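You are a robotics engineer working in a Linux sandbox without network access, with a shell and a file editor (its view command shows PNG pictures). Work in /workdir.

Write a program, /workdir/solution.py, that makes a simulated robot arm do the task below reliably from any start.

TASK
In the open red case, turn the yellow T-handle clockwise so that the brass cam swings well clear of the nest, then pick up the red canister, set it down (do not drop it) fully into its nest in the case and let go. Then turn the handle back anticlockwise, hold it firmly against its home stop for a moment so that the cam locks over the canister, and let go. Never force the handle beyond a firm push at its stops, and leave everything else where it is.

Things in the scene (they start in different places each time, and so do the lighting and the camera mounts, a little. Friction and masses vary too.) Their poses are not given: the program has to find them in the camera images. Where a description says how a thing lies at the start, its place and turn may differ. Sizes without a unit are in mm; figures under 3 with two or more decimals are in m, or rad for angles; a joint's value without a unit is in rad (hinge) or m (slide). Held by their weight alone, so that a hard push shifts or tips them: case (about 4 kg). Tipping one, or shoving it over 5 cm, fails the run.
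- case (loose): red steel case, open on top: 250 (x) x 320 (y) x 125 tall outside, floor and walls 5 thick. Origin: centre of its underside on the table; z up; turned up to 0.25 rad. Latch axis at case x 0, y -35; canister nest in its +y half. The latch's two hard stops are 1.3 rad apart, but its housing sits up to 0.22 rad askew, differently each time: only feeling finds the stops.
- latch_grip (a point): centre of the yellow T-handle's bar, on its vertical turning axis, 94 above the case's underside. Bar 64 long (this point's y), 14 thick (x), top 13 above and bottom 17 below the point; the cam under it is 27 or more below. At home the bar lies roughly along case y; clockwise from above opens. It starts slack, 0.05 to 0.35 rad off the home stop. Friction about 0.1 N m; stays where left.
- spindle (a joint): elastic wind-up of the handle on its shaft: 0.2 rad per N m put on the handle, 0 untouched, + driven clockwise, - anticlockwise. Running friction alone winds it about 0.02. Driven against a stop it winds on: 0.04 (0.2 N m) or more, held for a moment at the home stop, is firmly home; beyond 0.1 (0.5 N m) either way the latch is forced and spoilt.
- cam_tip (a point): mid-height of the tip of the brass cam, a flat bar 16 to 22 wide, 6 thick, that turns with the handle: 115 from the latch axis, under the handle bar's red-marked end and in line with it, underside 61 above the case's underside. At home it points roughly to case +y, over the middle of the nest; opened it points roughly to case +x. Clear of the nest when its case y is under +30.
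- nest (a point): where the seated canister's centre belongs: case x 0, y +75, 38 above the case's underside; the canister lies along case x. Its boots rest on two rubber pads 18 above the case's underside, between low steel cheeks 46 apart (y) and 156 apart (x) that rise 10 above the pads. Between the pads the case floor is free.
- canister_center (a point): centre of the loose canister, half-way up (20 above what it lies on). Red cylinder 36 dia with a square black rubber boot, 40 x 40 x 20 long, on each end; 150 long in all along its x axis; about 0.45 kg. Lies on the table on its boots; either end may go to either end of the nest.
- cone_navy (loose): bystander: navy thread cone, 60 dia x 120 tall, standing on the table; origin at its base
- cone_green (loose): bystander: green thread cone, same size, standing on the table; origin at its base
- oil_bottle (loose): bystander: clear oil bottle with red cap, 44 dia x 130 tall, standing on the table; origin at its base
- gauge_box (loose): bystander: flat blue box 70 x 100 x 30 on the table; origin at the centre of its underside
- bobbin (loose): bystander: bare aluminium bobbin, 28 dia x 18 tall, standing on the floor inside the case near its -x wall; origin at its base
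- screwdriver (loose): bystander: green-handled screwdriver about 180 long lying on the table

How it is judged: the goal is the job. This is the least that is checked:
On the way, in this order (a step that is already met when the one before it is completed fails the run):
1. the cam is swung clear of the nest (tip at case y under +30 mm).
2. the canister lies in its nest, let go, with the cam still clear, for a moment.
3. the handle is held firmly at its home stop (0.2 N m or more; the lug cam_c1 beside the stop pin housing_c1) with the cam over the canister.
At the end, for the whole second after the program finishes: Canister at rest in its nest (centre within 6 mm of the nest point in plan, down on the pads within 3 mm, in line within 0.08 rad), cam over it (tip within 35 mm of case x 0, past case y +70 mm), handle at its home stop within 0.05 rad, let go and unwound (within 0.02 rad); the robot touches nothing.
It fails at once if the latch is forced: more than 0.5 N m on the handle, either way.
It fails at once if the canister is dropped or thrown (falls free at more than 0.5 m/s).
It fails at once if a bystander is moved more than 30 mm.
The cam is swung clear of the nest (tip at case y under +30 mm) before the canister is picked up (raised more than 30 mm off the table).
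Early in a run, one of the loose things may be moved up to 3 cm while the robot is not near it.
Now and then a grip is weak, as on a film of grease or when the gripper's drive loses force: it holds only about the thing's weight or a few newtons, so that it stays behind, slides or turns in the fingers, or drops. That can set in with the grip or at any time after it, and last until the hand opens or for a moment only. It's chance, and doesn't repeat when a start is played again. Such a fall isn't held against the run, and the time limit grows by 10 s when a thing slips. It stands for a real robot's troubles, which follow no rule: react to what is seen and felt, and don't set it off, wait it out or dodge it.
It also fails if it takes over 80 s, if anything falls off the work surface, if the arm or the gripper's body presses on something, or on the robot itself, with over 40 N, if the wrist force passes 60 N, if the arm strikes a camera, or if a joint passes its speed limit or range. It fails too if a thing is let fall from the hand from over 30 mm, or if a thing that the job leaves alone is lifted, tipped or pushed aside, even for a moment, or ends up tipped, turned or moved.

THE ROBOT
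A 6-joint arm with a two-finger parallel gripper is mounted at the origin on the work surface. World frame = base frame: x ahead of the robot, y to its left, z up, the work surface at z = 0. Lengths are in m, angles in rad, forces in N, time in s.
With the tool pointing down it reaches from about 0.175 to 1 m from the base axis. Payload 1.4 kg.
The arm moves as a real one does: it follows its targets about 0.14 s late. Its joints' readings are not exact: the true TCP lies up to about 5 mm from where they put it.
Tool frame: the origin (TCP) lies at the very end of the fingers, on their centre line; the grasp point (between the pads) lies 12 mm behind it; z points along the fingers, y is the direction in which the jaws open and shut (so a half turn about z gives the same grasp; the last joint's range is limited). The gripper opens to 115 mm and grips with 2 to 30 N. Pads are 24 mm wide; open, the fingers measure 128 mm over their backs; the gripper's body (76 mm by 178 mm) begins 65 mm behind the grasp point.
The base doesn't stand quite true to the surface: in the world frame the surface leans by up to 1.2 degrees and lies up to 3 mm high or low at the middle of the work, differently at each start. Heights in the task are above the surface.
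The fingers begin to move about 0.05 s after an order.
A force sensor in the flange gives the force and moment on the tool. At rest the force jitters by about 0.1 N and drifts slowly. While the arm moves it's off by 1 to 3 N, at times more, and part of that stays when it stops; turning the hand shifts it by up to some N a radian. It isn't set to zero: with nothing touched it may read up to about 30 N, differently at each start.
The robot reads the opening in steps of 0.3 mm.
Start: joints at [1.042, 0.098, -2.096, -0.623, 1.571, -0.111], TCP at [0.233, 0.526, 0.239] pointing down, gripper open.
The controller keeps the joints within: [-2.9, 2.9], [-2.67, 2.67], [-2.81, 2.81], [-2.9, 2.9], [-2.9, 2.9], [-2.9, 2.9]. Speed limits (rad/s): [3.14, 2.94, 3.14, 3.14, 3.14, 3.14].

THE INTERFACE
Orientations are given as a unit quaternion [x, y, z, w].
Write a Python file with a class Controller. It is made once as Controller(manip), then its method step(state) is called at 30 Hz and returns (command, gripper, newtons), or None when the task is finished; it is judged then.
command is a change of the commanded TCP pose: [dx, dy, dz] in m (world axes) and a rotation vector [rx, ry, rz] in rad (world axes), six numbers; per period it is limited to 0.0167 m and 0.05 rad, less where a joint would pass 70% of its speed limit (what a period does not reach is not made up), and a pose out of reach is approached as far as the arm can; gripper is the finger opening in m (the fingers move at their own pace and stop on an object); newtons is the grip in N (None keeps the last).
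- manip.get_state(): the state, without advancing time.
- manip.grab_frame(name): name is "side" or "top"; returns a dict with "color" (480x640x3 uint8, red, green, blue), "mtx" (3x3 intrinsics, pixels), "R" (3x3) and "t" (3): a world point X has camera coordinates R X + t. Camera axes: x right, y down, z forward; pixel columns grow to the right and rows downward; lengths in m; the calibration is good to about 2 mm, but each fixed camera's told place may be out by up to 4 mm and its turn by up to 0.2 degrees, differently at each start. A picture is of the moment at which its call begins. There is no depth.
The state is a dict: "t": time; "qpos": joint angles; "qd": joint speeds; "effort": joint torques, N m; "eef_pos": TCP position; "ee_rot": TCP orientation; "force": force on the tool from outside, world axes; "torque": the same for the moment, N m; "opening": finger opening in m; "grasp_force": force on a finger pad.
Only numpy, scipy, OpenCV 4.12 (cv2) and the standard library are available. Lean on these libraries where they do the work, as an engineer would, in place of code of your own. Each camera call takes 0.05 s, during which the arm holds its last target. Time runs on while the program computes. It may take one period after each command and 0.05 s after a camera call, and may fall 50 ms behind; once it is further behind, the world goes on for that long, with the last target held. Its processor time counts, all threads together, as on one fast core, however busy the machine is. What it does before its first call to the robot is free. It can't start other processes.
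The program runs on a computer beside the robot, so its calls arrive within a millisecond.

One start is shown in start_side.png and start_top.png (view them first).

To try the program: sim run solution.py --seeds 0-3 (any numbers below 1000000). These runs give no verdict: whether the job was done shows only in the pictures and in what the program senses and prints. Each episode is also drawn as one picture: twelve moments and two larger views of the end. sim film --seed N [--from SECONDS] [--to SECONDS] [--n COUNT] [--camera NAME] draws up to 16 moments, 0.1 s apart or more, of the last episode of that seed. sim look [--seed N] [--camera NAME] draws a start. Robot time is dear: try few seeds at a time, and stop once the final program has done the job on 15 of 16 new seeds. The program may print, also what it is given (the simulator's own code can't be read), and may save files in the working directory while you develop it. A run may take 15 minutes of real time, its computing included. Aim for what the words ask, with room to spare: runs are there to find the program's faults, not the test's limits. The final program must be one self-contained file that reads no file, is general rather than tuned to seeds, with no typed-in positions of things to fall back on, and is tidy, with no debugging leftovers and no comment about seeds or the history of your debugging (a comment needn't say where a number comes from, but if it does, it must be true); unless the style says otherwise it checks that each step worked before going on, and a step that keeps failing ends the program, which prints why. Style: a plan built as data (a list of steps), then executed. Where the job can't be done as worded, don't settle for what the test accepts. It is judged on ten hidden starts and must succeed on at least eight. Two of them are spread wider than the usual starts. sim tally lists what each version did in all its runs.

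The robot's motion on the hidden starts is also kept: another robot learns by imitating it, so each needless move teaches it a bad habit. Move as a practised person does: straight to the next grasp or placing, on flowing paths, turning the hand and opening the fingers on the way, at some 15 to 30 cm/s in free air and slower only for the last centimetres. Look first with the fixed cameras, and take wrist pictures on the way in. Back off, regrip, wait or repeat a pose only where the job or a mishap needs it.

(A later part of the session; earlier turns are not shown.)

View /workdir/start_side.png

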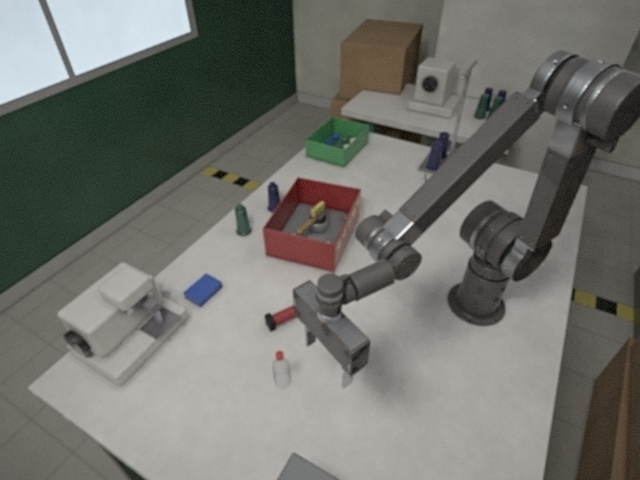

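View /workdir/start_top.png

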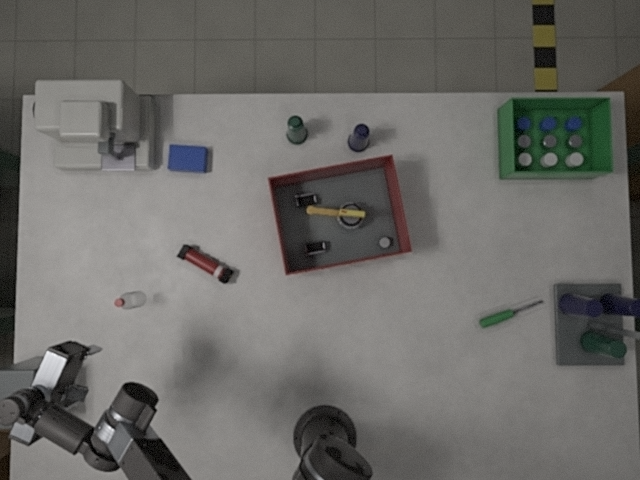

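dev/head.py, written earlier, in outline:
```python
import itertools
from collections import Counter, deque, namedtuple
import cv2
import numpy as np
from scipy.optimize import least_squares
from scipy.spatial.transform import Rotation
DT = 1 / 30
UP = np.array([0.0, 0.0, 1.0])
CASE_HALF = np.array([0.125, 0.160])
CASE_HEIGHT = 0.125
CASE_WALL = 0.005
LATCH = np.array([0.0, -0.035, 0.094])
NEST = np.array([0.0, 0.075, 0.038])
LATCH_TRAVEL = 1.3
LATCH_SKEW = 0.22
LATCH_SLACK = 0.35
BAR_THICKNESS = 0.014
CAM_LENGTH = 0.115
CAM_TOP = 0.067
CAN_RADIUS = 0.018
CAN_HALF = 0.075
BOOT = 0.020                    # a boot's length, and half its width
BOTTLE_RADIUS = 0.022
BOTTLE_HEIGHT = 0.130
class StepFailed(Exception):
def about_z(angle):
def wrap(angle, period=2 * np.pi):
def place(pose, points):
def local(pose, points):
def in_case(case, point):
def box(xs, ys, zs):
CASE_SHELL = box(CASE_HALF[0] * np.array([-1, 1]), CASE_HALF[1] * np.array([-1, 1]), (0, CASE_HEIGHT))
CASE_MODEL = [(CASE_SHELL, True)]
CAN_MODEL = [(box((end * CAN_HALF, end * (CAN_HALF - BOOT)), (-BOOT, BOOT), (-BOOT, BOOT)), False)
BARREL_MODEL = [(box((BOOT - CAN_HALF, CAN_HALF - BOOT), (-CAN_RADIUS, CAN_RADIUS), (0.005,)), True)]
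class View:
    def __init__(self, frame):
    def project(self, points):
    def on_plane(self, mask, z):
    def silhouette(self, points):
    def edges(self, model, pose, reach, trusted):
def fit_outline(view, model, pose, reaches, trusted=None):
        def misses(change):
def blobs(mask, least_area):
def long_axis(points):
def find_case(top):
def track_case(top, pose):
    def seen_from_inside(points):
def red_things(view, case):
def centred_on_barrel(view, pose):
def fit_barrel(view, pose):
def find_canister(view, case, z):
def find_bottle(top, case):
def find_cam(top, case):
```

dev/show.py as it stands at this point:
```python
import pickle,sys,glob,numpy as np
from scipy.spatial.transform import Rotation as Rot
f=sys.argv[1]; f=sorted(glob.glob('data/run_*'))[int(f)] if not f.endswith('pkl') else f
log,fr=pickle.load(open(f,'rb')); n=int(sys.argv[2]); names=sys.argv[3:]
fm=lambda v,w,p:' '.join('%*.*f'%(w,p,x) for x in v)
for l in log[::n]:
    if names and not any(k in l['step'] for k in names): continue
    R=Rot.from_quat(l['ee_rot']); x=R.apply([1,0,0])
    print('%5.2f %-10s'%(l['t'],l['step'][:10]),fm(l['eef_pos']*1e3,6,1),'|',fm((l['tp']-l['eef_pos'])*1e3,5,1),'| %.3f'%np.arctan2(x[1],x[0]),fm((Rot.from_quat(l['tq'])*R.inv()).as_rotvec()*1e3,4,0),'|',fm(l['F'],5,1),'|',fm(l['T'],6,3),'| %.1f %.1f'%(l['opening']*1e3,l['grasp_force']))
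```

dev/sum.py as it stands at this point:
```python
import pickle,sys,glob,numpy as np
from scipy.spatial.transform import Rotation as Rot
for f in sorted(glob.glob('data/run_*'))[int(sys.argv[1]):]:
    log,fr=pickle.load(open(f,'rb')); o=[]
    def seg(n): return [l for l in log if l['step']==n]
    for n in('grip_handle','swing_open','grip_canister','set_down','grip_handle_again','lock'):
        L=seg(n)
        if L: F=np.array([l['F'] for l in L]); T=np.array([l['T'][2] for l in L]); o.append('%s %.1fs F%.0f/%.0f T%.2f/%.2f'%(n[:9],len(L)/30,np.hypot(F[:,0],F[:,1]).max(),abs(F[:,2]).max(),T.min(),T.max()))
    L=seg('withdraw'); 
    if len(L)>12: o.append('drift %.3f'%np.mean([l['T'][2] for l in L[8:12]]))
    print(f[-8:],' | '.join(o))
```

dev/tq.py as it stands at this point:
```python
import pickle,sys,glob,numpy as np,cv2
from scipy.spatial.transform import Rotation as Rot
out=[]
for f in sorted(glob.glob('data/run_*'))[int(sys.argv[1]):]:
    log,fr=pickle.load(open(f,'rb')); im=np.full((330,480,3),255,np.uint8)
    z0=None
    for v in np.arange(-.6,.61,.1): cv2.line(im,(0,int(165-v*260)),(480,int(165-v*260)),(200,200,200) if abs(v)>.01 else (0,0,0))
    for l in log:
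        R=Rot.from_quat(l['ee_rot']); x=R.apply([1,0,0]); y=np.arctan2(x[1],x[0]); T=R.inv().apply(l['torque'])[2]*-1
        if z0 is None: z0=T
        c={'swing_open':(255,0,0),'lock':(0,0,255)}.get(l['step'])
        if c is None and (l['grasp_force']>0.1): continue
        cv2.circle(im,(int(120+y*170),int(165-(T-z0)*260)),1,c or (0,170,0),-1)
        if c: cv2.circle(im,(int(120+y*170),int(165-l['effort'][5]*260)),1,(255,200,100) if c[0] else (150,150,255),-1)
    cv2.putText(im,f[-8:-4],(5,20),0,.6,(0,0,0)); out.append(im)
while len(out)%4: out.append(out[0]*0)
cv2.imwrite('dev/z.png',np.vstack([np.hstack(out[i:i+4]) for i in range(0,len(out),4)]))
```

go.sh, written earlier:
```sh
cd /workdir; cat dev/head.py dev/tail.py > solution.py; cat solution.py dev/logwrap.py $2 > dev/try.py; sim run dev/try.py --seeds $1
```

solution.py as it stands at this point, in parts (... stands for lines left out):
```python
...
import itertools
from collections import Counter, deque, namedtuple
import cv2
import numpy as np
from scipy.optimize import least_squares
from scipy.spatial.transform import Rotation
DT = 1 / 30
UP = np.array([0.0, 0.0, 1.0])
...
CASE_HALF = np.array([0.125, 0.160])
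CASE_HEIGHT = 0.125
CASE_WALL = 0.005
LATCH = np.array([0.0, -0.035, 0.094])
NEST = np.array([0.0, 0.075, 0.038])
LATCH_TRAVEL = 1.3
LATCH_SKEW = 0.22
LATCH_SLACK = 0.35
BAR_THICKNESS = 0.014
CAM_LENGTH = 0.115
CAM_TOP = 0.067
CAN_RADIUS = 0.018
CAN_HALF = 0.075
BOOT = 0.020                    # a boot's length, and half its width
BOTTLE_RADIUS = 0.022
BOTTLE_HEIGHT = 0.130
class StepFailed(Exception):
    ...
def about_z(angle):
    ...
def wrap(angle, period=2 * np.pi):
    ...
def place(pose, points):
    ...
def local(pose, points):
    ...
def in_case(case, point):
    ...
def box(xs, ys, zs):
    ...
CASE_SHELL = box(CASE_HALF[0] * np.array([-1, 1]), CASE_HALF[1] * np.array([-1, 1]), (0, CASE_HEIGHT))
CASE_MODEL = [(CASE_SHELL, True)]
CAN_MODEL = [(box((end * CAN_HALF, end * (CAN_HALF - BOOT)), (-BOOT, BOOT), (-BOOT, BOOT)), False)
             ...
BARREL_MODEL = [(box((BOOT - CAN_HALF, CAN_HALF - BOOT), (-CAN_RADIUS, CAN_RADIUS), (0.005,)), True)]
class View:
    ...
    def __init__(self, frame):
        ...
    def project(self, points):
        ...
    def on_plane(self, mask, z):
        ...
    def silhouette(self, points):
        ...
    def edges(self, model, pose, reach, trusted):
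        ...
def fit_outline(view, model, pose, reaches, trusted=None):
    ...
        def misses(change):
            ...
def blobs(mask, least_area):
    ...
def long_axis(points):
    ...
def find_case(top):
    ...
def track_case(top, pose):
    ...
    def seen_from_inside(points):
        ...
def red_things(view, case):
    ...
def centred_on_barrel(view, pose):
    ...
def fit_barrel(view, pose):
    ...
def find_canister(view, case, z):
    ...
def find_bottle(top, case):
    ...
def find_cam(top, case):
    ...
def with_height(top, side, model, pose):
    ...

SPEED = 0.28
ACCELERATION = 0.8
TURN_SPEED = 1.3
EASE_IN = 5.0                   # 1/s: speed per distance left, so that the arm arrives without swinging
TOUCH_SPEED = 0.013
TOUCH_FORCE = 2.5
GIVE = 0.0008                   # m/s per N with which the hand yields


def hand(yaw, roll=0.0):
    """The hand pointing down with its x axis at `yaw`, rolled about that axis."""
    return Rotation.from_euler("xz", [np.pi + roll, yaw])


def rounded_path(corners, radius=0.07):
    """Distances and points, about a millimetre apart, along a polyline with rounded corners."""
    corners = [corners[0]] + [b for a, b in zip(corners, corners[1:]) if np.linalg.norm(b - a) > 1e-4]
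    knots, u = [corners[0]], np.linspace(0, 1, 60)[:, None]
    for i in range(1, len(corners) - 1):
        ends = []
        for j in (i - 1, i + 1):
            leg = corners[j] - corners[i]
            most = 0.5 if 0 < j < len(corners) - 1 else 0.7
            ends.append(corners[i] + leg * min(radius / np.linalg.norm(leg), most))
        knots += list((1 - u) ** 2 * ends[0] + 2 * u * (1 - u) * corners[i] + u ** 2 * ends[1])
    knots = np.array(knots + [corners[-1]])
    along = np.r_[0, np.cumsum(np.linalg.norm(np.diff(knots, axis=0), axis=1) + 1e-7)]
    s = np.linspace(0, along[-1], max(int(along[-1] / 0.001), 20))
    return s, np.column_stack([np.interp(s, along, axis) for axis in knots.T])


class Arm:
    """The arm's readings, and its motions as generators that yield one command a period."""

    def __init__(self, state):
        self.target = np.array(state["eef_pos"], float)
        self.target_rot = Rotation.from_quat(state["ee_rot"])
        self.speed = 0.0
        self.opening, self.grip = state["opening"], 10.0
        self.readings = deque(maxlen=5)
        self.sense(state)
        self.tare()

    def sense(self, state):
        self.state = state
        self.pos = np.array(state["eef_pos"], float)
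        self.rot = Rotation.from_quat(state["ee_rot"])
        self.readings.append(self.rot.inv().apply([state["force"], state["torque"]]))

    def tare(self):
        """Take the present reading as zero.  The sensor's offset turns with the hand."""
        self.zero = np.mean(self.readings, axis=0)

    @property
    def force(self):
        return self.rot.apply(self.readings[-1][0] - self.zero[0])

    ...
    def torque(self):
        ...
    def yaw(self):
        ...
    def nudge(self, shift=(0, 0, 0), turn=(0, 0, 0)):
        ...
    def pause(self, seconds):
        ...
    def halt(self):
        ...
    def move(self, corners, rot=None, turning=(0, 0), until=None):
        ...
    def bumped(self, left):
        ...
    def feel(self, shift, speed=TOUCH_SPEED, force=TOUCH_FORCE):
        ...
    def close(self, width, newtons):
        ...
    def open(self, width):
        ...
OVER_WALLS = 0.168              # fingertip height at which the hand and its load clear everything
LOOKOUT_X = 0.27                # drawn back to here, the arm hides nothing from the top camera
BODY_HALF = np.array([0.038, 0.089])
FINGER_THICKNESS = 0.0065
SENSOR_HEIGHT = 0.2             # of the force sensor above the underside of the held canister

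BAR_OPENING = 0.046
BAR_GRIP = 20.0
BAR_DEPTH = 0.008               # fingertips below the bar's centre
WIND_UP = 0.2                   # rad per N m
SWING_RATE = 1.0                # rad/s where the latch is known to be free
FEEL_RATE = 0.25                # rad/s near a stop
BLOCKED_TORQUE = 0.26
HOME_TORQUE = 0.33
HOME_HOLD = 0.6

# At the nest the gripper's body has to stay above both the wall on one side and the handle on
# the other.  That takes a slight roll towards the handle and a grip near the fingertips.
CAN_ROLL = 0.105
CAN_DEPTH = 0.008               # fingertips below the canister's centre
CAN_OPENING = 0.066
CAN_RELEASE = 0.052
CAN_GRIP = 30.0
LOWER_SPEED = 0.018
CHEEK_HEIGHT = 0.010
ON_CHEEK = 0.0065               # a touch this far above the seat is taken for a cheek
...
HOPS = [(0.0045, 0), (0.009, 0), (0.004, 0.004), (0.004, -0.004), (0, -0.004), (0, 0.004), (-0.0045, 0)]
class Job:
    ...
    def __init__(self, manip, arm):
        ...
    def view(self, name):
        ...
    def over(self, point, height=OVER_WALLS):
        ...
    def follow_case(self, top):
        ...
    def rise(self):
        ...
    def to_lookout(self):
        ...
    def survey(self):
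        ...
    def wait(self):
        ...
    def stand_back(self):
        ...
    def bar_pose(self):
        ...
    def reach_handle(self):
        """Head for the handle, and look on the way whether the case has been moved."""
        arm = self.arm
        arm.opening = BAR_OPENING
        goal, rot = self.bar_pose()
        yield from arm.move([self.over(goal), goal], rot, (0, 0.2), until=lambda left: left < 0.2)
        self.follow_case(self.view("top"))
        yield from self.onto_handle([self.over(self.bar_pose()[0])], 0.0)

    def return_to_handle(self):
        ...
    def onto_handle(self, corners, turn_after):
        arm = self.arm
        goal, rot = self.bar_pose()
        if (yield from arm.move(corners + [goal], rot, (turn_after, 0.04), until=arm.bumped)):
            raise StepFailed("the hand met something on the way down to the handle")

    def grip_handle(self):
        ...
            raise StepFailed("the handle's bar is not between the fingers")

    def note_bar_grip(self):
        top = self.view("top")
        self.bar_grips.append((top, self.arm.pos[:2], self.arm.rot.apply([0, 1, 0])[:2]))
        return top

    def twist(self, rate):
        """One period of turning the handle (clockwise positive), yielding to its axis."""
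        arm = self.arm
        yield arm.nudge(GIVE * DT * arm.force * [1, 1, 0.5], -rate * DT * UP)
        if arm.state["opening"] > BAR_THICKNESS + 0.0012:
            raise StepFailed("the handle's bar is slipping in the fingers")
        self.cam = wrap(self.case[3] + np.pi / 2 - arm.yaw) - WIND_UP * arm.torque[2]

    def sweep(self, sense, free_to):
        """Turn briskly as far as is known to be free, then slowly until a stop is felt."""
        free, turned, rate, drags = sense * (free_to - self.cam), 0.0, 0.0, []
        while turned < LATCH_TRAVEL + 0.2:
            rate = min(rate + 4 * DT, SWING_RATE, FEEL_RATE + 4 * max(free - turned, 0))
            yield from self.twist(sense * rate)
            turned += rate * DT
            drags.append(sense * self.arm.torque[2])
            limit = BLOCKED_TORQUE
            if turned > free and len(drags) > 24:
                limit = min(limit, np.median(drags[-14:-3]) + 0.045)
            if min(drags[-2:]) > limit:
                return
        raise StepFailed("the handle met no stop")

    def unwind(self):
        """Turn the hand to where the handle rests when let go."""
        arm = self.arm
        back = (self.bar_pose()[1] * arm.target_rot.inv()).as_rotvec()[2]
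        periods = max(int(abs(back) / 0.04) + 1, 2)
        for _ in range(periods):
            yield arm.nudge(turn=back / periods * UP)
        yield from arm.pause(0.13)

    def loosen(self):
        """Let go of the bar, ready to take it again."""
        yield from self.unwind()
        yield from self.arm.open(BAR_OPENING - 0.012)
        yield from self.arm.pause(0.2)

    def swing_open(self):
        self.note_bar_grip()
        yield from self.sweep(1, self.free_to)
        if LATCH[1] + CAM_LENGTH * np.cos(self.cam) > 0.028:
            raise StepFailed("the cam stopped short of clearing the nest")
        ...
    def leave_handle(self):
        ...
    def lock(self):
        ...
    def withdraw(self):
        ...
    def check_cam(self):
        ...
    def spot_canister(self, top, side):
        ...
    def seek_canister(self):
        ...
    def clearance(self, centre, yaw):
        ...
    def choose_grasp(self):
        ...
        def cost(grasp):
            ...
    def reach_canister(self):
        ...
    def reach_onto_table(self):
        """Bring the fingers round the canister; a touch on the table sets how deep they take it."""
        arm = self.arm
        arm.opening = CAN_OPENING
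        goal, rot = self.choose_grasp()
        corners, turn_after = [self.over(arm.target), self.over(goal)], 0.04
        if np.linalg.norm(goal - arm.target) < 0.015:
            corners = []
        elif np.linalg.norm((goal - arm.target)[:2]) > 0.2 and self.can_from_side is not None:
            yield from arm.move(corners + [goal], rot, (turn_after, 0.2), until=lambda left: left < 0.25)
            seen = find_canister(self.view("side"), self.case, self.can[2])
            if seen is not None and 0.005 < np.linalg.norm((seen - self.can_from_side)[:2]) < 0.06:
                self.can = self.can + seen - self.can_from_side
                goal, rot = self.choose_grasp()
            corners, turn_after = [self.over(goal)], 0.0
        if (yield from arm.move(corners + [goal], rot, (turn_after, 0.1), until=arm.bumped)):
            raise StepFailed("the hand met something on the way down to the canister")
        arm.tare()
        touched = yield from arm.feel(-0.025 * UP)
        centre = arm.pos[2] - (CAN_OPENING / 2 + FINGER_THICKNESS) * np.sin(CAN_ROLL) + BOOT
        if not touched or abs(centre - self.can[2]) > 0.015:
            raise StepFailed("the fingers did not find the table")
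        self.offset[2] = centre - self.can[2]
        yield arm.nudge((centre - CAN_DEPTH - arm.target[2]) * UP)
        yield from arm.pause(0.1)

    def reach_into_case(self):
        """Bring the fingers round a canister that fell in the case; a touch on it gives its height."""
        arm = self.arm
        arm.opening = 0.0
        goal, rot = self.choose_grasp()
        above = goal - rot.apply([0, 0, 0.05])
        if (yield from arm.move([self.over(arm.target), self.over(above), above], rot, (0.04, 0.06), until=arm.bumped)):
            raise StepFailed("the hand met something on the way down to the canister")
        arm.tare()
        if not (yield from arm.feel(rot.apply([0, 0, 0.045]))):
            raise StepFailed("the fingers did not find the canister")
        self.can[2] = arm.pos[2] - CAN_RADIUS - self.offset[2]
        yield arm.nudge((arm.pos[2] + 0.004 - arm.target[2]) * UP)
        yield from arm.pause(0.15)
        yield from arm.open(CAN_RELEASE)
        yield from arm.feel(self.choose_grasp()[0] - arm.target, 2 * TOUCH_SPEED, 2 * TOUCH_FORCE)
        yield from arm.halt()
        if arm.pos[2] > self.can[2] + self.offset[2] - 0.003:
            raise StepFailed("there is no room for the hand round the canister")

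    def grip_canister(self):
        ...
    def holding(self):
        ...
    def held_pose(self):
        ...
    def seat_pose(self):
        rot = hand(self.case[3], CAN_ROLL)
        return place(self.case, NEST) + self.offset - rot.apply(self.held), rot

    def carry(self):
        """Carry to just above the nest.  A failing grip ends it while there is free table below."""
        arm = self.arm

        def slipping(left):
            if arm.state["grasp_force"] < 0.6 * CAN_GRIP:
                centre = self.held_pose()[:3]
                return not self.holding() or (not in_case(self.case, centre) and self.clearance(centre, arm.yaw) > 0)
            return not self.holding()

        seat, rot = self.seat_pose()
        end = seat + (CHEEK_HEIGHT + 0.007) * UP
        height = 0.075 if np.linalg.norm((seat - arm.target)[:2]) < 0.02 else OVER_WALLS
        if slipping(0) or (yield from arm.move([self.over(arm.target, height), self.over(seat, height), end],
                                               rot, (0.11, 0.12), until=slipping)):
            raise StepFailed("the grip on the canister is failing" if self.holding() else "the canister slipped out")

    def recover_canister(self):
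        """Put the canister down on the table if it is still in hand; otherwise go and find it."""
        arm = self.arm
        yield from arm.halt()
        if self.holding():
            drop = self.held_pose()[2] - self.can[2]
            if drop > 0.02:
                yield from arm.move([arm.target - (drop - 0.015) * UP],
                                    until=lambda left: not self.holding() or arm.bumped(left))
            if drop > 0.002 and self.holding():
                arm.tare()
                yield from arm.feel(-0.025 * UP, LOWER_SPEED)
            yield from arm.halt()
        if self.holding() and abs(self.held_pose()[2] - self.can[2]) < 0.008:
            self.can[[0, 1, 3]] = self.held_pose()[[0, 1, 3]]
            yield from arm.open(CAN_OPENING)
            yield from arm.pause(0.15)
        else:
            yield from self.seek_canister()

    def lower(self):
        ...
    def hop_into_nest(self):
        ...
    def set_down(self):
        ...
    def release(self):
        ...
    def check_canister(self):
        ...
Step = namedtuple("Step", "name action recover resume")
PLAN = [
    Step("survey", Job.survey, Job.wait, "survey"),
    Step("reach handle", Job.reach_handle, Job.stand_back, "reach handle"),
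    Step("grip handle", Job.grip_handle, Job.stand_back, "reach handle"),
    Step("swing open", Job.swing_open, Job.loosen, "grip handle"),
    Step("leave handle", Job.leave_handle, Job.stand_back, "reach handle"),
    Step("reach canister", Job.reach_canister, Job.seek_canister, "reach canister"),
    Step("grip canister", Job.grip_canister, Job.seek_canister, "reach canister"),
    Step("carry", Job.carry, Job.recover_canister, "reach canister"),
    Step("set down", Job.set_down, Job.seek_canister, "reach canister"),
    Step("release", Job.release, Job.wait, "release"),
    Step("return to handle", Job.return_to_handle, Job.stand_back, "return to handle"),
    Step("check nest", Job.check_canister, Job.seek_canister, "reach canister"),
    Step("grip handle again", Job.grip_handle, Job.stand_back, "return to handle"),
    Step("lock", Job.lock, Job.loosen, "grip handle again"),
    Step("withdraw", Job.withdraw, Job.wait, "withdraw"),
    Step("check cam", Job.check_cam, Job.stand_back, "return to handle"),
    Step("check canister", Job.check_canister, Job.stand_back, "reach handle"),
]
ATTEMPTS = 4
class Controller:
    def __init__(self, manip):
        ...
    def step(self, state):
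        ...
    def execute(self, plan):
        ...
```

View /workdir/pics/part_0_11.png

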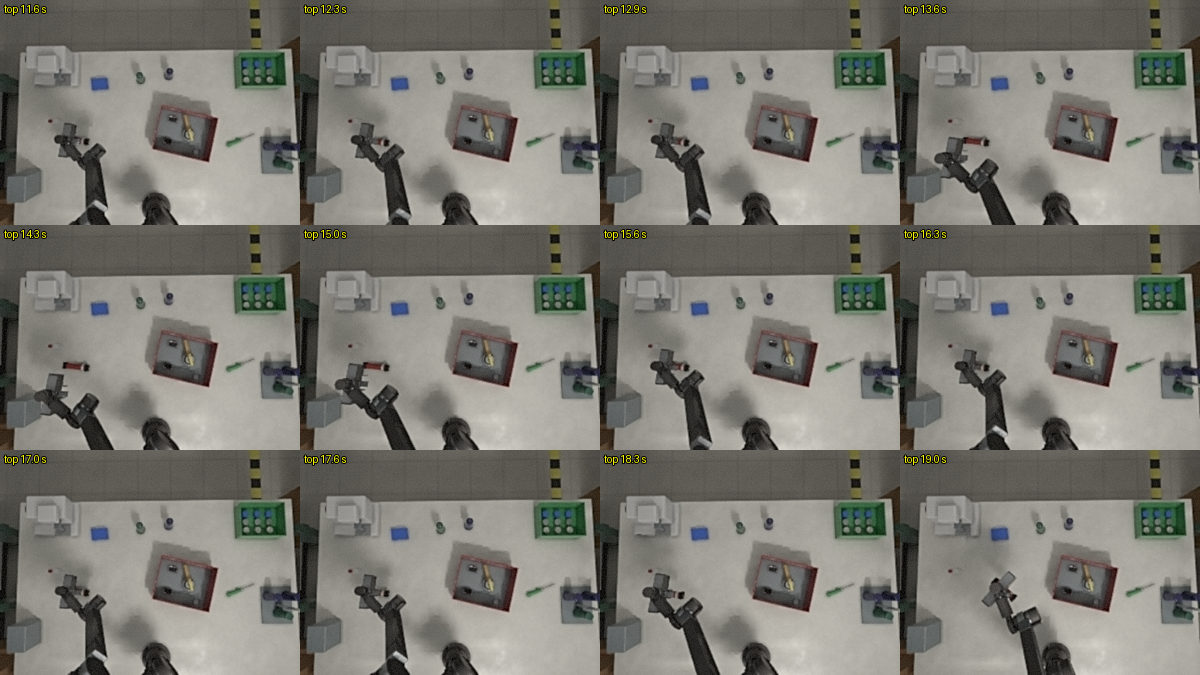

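```bash
cd /workdir; cat > dev/cs.py <<'E'
import pickle,sys,glob
sys.path.insert(0,'dev')
from head import *
np.set_printoptions(precision=1,suppress=True,linewidth=200)
for f in sorted(glob.glob('data/run_*'))[int(sys.argv[1]):]:
    log,fr=pickle.load(open(f,'rb')); c=None; o=[]
    for n,t,F in fr:
        if n!='top': continue
        v=View(F)
        if c is None: c=c0=find_case(v); continue
        c=track_case(v,c); d=(place(c,LATCH)-place(c0,LATCH))*1e3
        o.append('%.0fs(%.1f %.1f %.0f)'%(t,d[0],d[1],1e3*(c[3]-c0[3])))
    off=[l['job']['offset'] for l in log if 'job' in l][-1]
    print(f[-8:],off[:2]*1e3,' '.join(o))
E
python3 dev/cs.py -11;  python3 dev/show.py data/run_1799213993_21959.pkl 1 grip_handle | head -24
```

```text
0197.pkl [-7.6 -2. ] 2s(-0.1 0.3 -1) 4s(0.3 0.5 0) 6s(0.2 0.2 -0) 10s(0.2 -0.0 -0) 16s(0.4 0.2 -1) 18s(0.3 -0.0 -0) 18s(0.3 0.1 -2) 19s(0.4 0.0 -0) 19s(0.4 0.0 -1) 19s(0.5 0.1 -1) 19s(0.4 -0.0 -1) 19s(0.5 0.0 -0) 20s(0.4 0.1 -1) 20s(0.4 -0.0 -2) 20s(0.4 -0.1 -2) 21s(0.3 -0.0 -1) 21s(0.4 0.0 -2) 21s(0.5 0.1 -1) 21s(0.4 0.0 -1) 21s(0.3 0.0 -1) 22s(0.4 0.1 -1) 22s(0.5 0.0 -1) 22s(0.3 -0.0 -1) 22s(0.4 0.0 -1) 22s(0.4 0.0 -1) 23s(0.4 0.1 -1) 23s(0.4 0.0 -2) 23s(0.4 0.0 -1) 24s(0.3 0.1 -1) 24s(0.3 0.0 -1) 24s(0.4 0.1 -1) 24s(0.4 0.0 -1) 24s(0.4 0.1 -1) 25s(0.4 0.0 -1) 25s(0.4 0.1 -1)
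0203.pkl [-1.9  1.1] 2s(0.1 0.3 -1) 4s(0.2 0.2 -1) 6s(0.2 0.2 -2) 11s(0.2 0.0 -1) 16s(0.3 0.2 -1) 21s(0.1 0.2 -2) 21s(0.1 0.2 -1)
0193.pkl [-6.6 -1.8] 2s(-0.2 0.2 -1) 4s(0.3 0.1 -0) 7s(-0.1 0.3 -1) 11s(-0.4 0.6 -3) 16s(-0.2 0.3 -1) 21s(1.0 0.2 6) 21s(1.0 0.0 6)
0110.pkl [-1.  -3.1] 2s(0.5 0.1 -2) 4s(0.3 0.1 -1) 6s(0.1 0.2 -1) 10s(0.2 0.4 -2) 15s(0.3 0.1 -1) 20s(-1.6 -2.5 4) 20s(-1.9 -2.4 2)
0112.pkl [-1.7 -0.8] 2s(-0.1 0.0 -1) 4s(0.2 -0.1 1) 6s(0.1 -0.1 0) 11s(0.6 -0.0 -0) 16s(0.1 -0.1 0) 25s(0.3 -0.1 1) 25s(0.3 -0.1 0)
0116.pkl [-0.6 -0.5] 2s(0.1 0.1 1) 4s(0.2 0.1 -0) 6s(0.2 0.1 -0) 10s(0.2 0.1 0) 16s(0.1 0.2 -1) 21s(-0.4 -0.4 1) 21s(-0.3 -0.4 1)
0118.pkl [-3.5 -1.1] 2s(0.2 -0.1 0) 4s(0.3 -0.2 1) 6s(-0.1 -0.1 1) 11s(0.3 0.4 0) 16s(-0.1 -0.0 -1) 21s(3.3 0.4 22) 21s(3.3 0.4 22)
1959.pkl [-9.5 -0.4] 3s(-0.3 0.5 -0) 4s(-0.0 0.6 -1) 7s(-0.3 0.3 -1) 11s(0.1 -0.1 0) 17s(-0.2 0.3 -1) 22s(-0.1 0.1 0) 22s(0.2 0.2 0)
1962.pkl [-4.5 -0.6] 2s(-0.7 0.2 0) 4s(-0.4 0.1 -1) 7s(-1.4 1.4 -3) 11s(-1.2 1.5 -4) 16s(-1.4 1.4 -5)
2545.pkl [-0.1 -1.7] 2s(0.1 -0.0 -0) 4s(-0.2 0.1 -0) 6s(-1.1 0.3 -3) 12s(-0.4 0.1 -3) 14s(-0.4 0.2 -2) 14s(-0.4 0.2 -2) 17s(-0.3 0.2 -2) 24s(-1.0 0.2 -1) 28s(-1.1 0.3 -3) 28s(-0.9 0.3 -2)
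2548.pkl [-1.7 -5.1] 2s(-0.1 -0.0 1) 3s(-0.2 -0.3 2) 5s(-1.8 0.5 -4) 7s(-1.7 0.5 -5) 11s(-2.0 0.9 -5) 17s(-1.8 0.5 -4) 22s(-1.7 0.2 -4) 22s(-1.7 0.3 -3)
 3.60 grip_handl  537.8 -174.4   91.0 |   0.6   0.7  -5.0 | 1.736   -1   -0    2 |   0.0   0.2   0.7 | -0.021 -0.001 -0.001 | 45.8 0.0
 3.63 grip_handl  538.0 -174.4   89.9 |   0.4   0.8  -3.9 | 1.736   -1    1    2 |   0.2   0.1   0.7 |  0.002 -0.013 -0.004 | 45.8 0.0
 3.67 grip_handl  538.1 -174.4   89.0 |   0.3   0.8  -3.0 | 1.736   -1    1    2 |  -0.1  -0.1   0.2 |  0.002 -0.005 -0.000 | 45.5 0.0
 3.70 grip_handl  538.2 -174.3   88.3 |   0.2   0.7  -2.3 | 1.737   -1    1    1 |  -0.1  -0.5   0.2 |  0.001 -0.001  0.005 | 42.5 0.0
 3.73 grip_handl  538.2 -174.2   87.9 |   0.2   0.6  -1.9 | 1.737   -1    1    1 |   0.1  -0.6  -0.0 |  0.009  0.004  0.004 | 38.4 0.0
 3.77 grip_handl  538.3 -174.1   87.6 |   0.1   0.5  -1.6 | 1.737   -1    1    1 |   0.1  -0.4   0.2 |  0.015  0.000  0.005 | 33.7 0.0
 3.80 grip_handl  538.0 -174.3   87.4 |  -0.6   0.5  -1.4 | 1.737    1   -0    1 |  -7.6  -1.1   5.1 | -0.114  1.440 -0.057 | 30.0 3.5
 3.83 grip_handl  538.0 -174.3   87.4 |  -1.7   0.3  -1.4 | 1.737    1   -0    1 |  -5.5  -0.6   4.3 | -0.035  1.148 -0.048 | 30.3 3.0
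 3.87 grip_handl  538.0 -174.3   87.4 |  -2.7   0.2  -1.4 | 1.737    1   -0    1 |  -5.6  -0.7   5.1 | -0.074  1.174 -0.041 | 30.3 3.0
 3.90 grip_handl  537.9 -174.3   87.4 |  -3.6  -0.0  -1.4 | 1.737    1    0    1 |  -5.6  -0.9   5.5 | -0.144  1.191 -0.039 | 30.0 3.1
 3.93 grip_handl  537.8 -174.2   87.4 |  -4.4  -0.2  -1.4 | 1.738    1    0    0 |  -5.2  -1.2   5.7 | -0.252  1.137 -0.028 | 29.7 3.0
 3.97 grip_handl  537.3 -174.3   87.3 |  -4.8  -0.3  -1.3 | 1.738    1    1   -0 |  -5.0  -1.6   5.8 | -0.329  1.146 -0.041 | 29.0 3.0
 4.00 grip_handl  536.6 -174.4   87.2 |  -4.9  -0.4  -1.2 | 1.739    2    1   -1 |  -5.0  -1.2   5.9 | -0.382  1.135 -0.031 | 27.3 3.1
 4.03 grip_handl  535.7 -174.5   87.2 |  -4.8  -0.4  -1.2 | 1.739    2    0   -1 |  -5.2  -1.4   5.7 | -0.416  1.109 -0.035 | 25.6 3.0
 4.07 grip_handl  534.7 -174.6   87.2 |  -4.4  -0.4  -1.2 | 1.739    2    0   -1 |  -5.1  -1.7   5.8 | -0.459  1.117 -0.033 | 23.6 3.1
 4.10 grip_handl  533.7 -174.8   87.2 |  -3.9  -0.3  -1.2 | 1.739    2    0   -1 |  -5.2  -2.4   5.2 | -0.482  1.099 -0.029 | 21.6 3.1
 4.13 grip_handl  532.7 -174.9   87.2 |  -3.3  -0.2  -1.2 | 1.738    2    0   -0 |  -5.0  -2.6   5.0 | -0.510  1.094 -0.027 | 19.5 3.1
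 4.17 grip_handl  531.8 -175.1   87.2 |  -2.8  -0.1  -1.2 | 1.738    2    0   -0 |  -5.3  -2.7   5.3 | -0.517  1.077 -0.034 | 17.9 3.1
 4.20 grip_handl  531.1 -175.2   87.2 |  -2.2  -0.1  -1.2 | 1.738    2   -0   -0 |  -5.4  -2.5   4.9 | -0.546  1.080 -0.042 | 16.2 3.1
 4.23 grip_handl  530.4 -175.3   87.2 |  -1.7   0.1  -1.2 | 1.738    2   -0   -0 |  -5.1  -2.7   5.1 | -0.551  1.081 -0.041 | 14.8 3.1
 4.27 grip_handl  529.9 -175.5   87.2 |  -1.2   0.2  -1.2 | 1.738    2   -0   -0 |  -3.2  -2.2   4.9 | -0.448  0.922 -0.049 | 14.2 19.9
 4.30 grip_handl  529.7 -175.4   87.3 |  -1.0   0.2  -1.3 | 1.738    2    0   -0 |  -0.6  -2.5   1.1 | -0.584  0.311 -0.047 | 14.2 19.9
17.45 grip_handl  530.0 -176.7   85.4 |  -0.5  -0.6  -2.7 | 0.602   -0    2   -1 |   0.0   0.0   0.8 |  0.000  0.001 -0.004 | 51.9 0.0
17.53 grip_handl  530.0 -176.8   84.4 |  -0.5  -0.5  -1.7 | 0.602   -0    2   -1 |   0.1   0.2   0.3 |  0.001  0.008 -0.001 | 51.9 0.0
```

```bash
cd /workdir; python3 - <<'E'
s=open('dev/tail.py').read()
def rep(a,b):
    global s
    assert s.count(a)>=1,a
    s=s.replace(a,b)
def between(a,b,new):
    global s
    i=s.index(a); j=s.index(b,i); s=s[:i]+new+s[j:]
rep('''    @property
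    def force(self)''','''    def trim(self, twist):
        """Shift the zero so that the moment about the vertical reads `twist`."""
        self.zero[1] += self.rot.inv().apply((self.torque[2] - twist) * UP)

    @property
    def weak(self):
        return self.state["grasp_force"] < 0.85 * self.grip

    @property
    def force(self)''')
between("    def twist(self","    def unwind",'''    def twist(self, rate):
        """One period of turning the handle (clockwise positive), yielding to its axis.

        The force reading drifts as the hand turns, so the hand yields to it no faster than
        a grip off the axis could call for.
        """
        arm = self.arm
        most = abs(rate) * (0.008 if self.open_stop is None else 0.002)
        give = np.clip(GIVE * arm.force * [1, 1, 0], -most, most) + RELAX * (arm.pos - arm.target)
        yield arm.nudge(give * DT, -rate * DT * UP)
        if arm.weak or arm.state["opening"] > BAR_THICKNESS + 0.0018:
            raise StepFailed("the grip on the handle is failing")
        self.cam = wrap(self.case[3] + np.pi / 2 - arm.yaw) - WIND_UP * arm.torque[2]

    def sweep(self, sense, free_to):
        """Turn briskly as far as is known to be free, then slowly until a stop is felt.

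        The stop shows as a rise in the last joint's effort, which unlike the wrist sensor does
        not drift with the turn.  The sensor is kept trimmed to it, for use once the joint stands.
        """
        arm = self.arm
        free, turned, rate, efforts = sense * (free_to - self.cam), 0.0, 0.0, []
        while turned < LATCH_TRAVEL + 0.3:
            rate = min(rate + 4 * DT, SWING_RATE, FEEL_RATE + 4 * max(free - turned, 0))
            yield from self.twist(sense * rate)
            turned += rate * DT
            effort = sense * arm.state["effort"][5]
            running, rise = RUNNING_EFFORT, 0.17
            if len(efforts) >= 8:
                running, rise = np.median(efforts[-12:-3]), 0.05 if turned > free else 0.1
            if turned > 0.12:
                efforts.append(effort)
                arm.trim(sense * (HANDLE_FRICTION + effort - running))
            if effort > running + rise:
                return
        raise StepFailed("the handle met no stop")

''')
rep("BLOCKED_TORQUE = 0.26\n","HANDLE_FRICTION = 0.1\nRUNNING_EFFORT = 0.25           # of the last joint, turning the free handle\n")
rep("HOME_TORQUE = 0.33","HOME_TORQUE = 0.32")
rep("BAR_GRIP = 20.0","BAR_GRIP = 25.0")
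rep("per N with which the hand yields\n","per N with which the hand yields\nRELAX = 2.0                     # 1/s with which the target follows an arm that is pushed aside\n")
between("        def slipping(left):","        seat, rot = self.seat_pose()",'''        def slipping(_):
            if arm.weak and self.holding():
                centre = self.held_pose()[:3]
                return not in_case(self.case, centre) and self.clearance(centre, arm.yaw) > 0 or at_start()
            return not self.holding()

        def at_start():
            return np.linalg.norm(self.held_pose()[:3] - self.can[:3]) < 0.005

''')
rep('''        if (yield from arm.move(corners + [goal], rot, (turn_after, 0.1), until=arm.bumped)):''','''        if (yield from arm.move(corners + [goal + 0.003 * UP], rot, (turn_after, 0.1), until=arm.bumped)):''')
rep("feel(-0.025 * UP)\n","feel(-0.028 * UP)\n")
rep("self.can[2]) > 0.015","self.can[2]) > 0.018")
between("        def slipping(_):","        seat, rot = self.seat_pose()",'''        def slipping(_):
            if not (self.holding() and arm.weak):
                return not self.holding()
            centre = self.held_pose()[:3]
            return (np.linalg.norm((centre - self.can[:3])[:2]) < 0.005
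                    or not in_case(self.case, centre) and self.clearance(centre, arm.yaw) > 0)

''')
rep("A failing grip ends it while there is free table below.","A failing grip ends it if the canister can be put down.")
rep("Put the canister down on the table if it is still in hand","Put the canister straight down if it is still in hand")
rep('''        above = goal - rot.apply([0, 0, 0.05])
''','''        above = goal - rot.apply([0, 0, 0.05])
''')
rep('''            self.can[[0, 1, 3]] = self.held_pose()[[0, 1, 3]]
            yield from arm.open(CAN_OPENING)''','''            self.can[[0, 1, 3]] = self.held_pose()[[0, 1, 3]]
            yield from arm.open(CAN_OPENING)''')
rep('''        arm = self.arm
        arm.opening = 0.0
        goal, rot = self.choose_grasp()
''','''        arm = self.arm
        goal, rot = self.choose_grasp()
        if np.linalg.norm(goal - arm.target) < 0.015:
            arm.tare()
            return
        arm.opening = 0.0
''')
open('dev/tail.py','w').write(s)
E
bash dev/go.sh 8-13; python3 dev/sum.py -6;python3 dev/cs.py -6; python3 dev/tq.py -6
```

View /workdir/dev/z.png

```text
seed 8: ran (22.55 s, 0.25 s of it while the program computed)
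  peaks (forces smoothed over 0.04 s; joint_speed as a share of its limit): {'wrist_N': 17.24, 'joint_speed': 0.35}
  printed:
      high 0.9 held [-0.5  0.  -7.5] off [-3.5 -1.2 -2.3]
      nest [ 2.9 -0. ] yaw 0.005 agreed 0.90 red 0.96 cam 1.287 home -0.013
      nest [ 2.1 -0.1] yaw 0.008 agreed 0.79 red 0.88 cam -0.019 home -0.013
    Done: the canister is in its nest and the latch is locked.
    /workdir/data/run_1799214151_30663.pkl t=21.2
seed 9: ran (23.47 s, 0.17 s of it while the program computed)
  peaks (forces smoothed over 0.04 s; joint_speed as a share of its limit): {'wrist_N': 17.34, 'joint_speed': 0.45}
  printed:
      high 12.1 held [-0.9 -0.  -6.5] off [-9.6 -0.2 10. ]
      high 2.7 held [-0.9 -0.  -6.5] off [-9.6 -0.2 10. ]
      nest [-3.3  4.3] yaw 0.005 agreed 0.73 red 0.94 cam 1.126 home -0.174
      nest [-3.1  4.4] yaw 0.010 agreed 0.65 red 0.82 cam -0.181 home -0.174
    Done: the canister is in its nest and the latch is locked.
    /workdir/data/run_1799214151_30668.pkl t=22.2
seed 10: ran (22.57 s, 0.2 s of it while the program computed)
  peaks (forces smoothed over 0.04 s; joint_speed as a share of its limit): {'wrist_N': 22.15, 'joint_speed': 0.33}
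  printed:
      high 10.4 held [-0.7  0.  -7.2] off [-4.5 -0.8  8.5]
      high 1.2 held [-0.7  0.  -7.2] off [-4.5 -0.8  8.5]
      nest [1.8 2.3] yaw 0.002 agreed 0.76 red 0.88 cam 1.385 home 0.085
      nest [1.6 2.2] yaw -0.001 agreed 0.76 red 0.75 cam 0.050 home 0.085
    Done: the canister is in its nest and the latch is locked.
    /workdir/data/run_1799214151_30665.pkl t=21.3
seed 11: ran (24.26 s, 0.23 s of it while the program computed)
  peaks (forces smoothed over 0.04 s; joint_speed as a share of its limit): {'wrist_N': 20.51, 'joint_speed': 0.45}
  printed:
      high -1.1 held [-1.3 -0.  -5.9] off [ 0.  -1.5 -2.5]
      nest [-2.6  0.1] yaw -0.006 agreed 0.92 red 0.93 cam 1.151 home -0.149
      nest [-3.4  0.5] yaw 0.002 agreed 0.87 red 0.84 cam -0.176 home -0.149
    Done: the canister is in its nest and the latch is locked.
    /workdir/data/run_1799214151_30670.pkl t=23.0
seed 12: ran (21.62 s, 0.15 s of it while the program computed)
  peaks (forces smoothed over 0.04 s; joint_speed as a share of its limit): {'wrist_N': 21.01, 'joint_speed': 0.41}
  printed:
      high -2.5 held [-0.5 -0.  -7. ] off [-1.7 -5.5  2.5]
      nest [-0.3 -0.9] yaw -0.016 agreed 0.81 red 1.00 cam 1.195 home -0.105
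      nest [-0.4 -1.1] yaw -0.002 agreed 0.77 red 0.90 cam -0.122 home -0.105
    Done: the canister is in its nest and the latch is locked.
    /workdir/data/run_1799214171_32729.pkl t=20.3
seed 13: ran (21.82 s, 0.05 s of it while the program computed)
  peaks (forces smoothed over 0.04 s; joint_speed as a share of its limit): {'wrist_N': 20.05, 'joint_speed': 0.48}
  printed:
      high 1.1 held [-0.6  0.  -6.8] off [-6.  -2.9  2.7]
      nest [1.8 2.7] yaw 0.008 agreed 0.83 red 0.91 cam 1.155 home -0.145
      nest [1.8 2.6] yaw 0.006 agreed 0.71 red 0.75 cam -0.179 home -0.145
    Done: the canister is in its nest and the latch is locked.
    /workdir/data/run_1799214173_545.pkl t=20.5
seed 8 drawn, picture: /workdir/pics/film_36_8.png
seed 9 drawn, picture: /workdir/pics/film_36_9.png
seed 10 drawn, picture: /workdir/pics/film_36_10.png
seed 11 drawn, picture: /workdir/pics/film_36_11.png
seed 12 drawn, picture: /workdir/pics/film_36_12.png
seed 13 drawn, picture: /workdir/pics/film_36_13.png
6 run
0663.pkl grip_hand 0.7s F8/7 T-0.05/0.01 | swing_ope 2.3s F5/10 T-0.04/0.22 | grip_cani 0.4s F2/1 T-0.03/0.02 | set_down 1.1s F15/27 T-0.01/0.21 | grip_hand 0.4s F3/7 T-0.04/0.01 | lock 2.8s F4/12 T-0.35/-0.00 | drift -0.037
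0665.pkl grip_hand 0.6s F8/11 T-0.08/0.02 | swing_ope 2.9s F6/8 T-0.08/0.20 | grip_cani 0.4s F4/6 T-0.04/0.00 | set_down 1.9s F6/9 T-0.08/0.12 | grip_hand 0.4s F4/3 T-0.02/0.00 | lock 2.9s F8/15 T-0.34/-0.01 | drift -0.003
0668.pkl grip_hand 0.7s F8/6 T-0.06/0.00 | swing_ope 2.2s F7/6 T-0.06/0.21 | grip_cani 0.4s F3/4 T-0.01/0.03 | set_down 1.9s F5/10 T-0.15/0.04 | grip_hand 0.4s F5/7 T-0.06/0.00 | lock 2.8s F5/8 T-0.35/-0.02 | drift -0.021
0670.pkl grip_hand 0.4s F1/1 T-0.04/0.01 | swing_ope 2.2s F7/20 T-0.06/0.19 | grip_cani 0.4s F2/2 T-0.04/0.01 | set_down 1.3s F1/3 T-0.02/0.07 | grip_hand 0.4s F2/3 T-0.00/0.01 | lock 2.9s F6/12 T-0.35/0.02 | drift -0.020
2729.pkl grip_hand 0.4s F6/6 T-0.00/0.02 | swing_ope 2.1s F7/9 T-0.01/0.20 | grip_cani 0.4s F1/4 T-0.11/0.02 | set_down 1.3s F2/3 T-0.01/0.02 | grip_hand 0.4s F2/4 T-0.01/0.06 | lock 2.9s F8/13 T-0.34/0.03 | drift -0.005
_545.pkl grip_hand 0.7s F6/7 T-0.06/0.02 | swing_ope 2.3s F10/8 T-0.05/0.19 | grip_cani 0.4s F3/9 T-0.14/0.01 | set_down 1.1s F12/17 T-0.02/0.23 | grip_hand 0.4s F3/2 T-0.01/0.05 | lock 2.9s F14/17 T-0.33/0.03 | drift -0.021
0663.pkl [-3.5 -1.2] 2s(0.2 -0.1 0) 4s(0.3 -0.1 1) 6s(-0.2 -0.0 1) 11s(0.2 0.5 1) 17s(0.0 -0.2 -0) 21s(0.1 0.1 -0) 21s(0.3 0.1 -0)
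0665.pkl [-4.5 -0.8] 2s(-0.7 0.2 0) 4s(-0.4 0.1 -0) 7s(-1.8 1.4 -4) 11s(-1.2 1.2 -2) 17s(-1.5 1.1 -4) 21s(-1.2 1.1 -4) 21s(-1.0 1.1 -3)
0668.pkl [-9.6 -0.2] 3s(-0.3 0.5 -0) 4s(-0.0 0.6 -1) 7s(-0.1 0.5 -1) 11s(0.2 -0.1 1) 18s(0.2 0.5 -2) 22s(0.2 -0.0 -1) 22s(0.4 0.2 -1)
0670.pkl [ 0.  -1.5] 2s(0.1 -0.0 -0) 4s(-0.2 0.1 -0) 6s(-3.4 1.9 -14) 12s(-3.0 1.8 -13) 18s(-3.4 1.9 -13) 23s(-3.8 2.7 -11) 23s(-3.7 2.7 -12)
2729.pkl [-1.7 -5.5] 2s(-0.1 -0.0 1) 3s(-0.2 -0.4 2) 6s(-4.0 3.2 -13) 10s(-4.2 3.7 -14) 16s(-3.9 3.3 -13) 20s(-4.1 3.0 -13) 20s(-4.0 2.9 -13)
_545.pkl [-6.  -2.9] 2s(0.1 0.1 -2) 4s(0.3 0.2 1) 7s(-3.6 2.4 -10) 11s(-3.5 2.3 -11) 16s(-3.6 2.4 -12) 20s(-3.6 2.4 -11) 20s(-3.6 2.4 -12)
```

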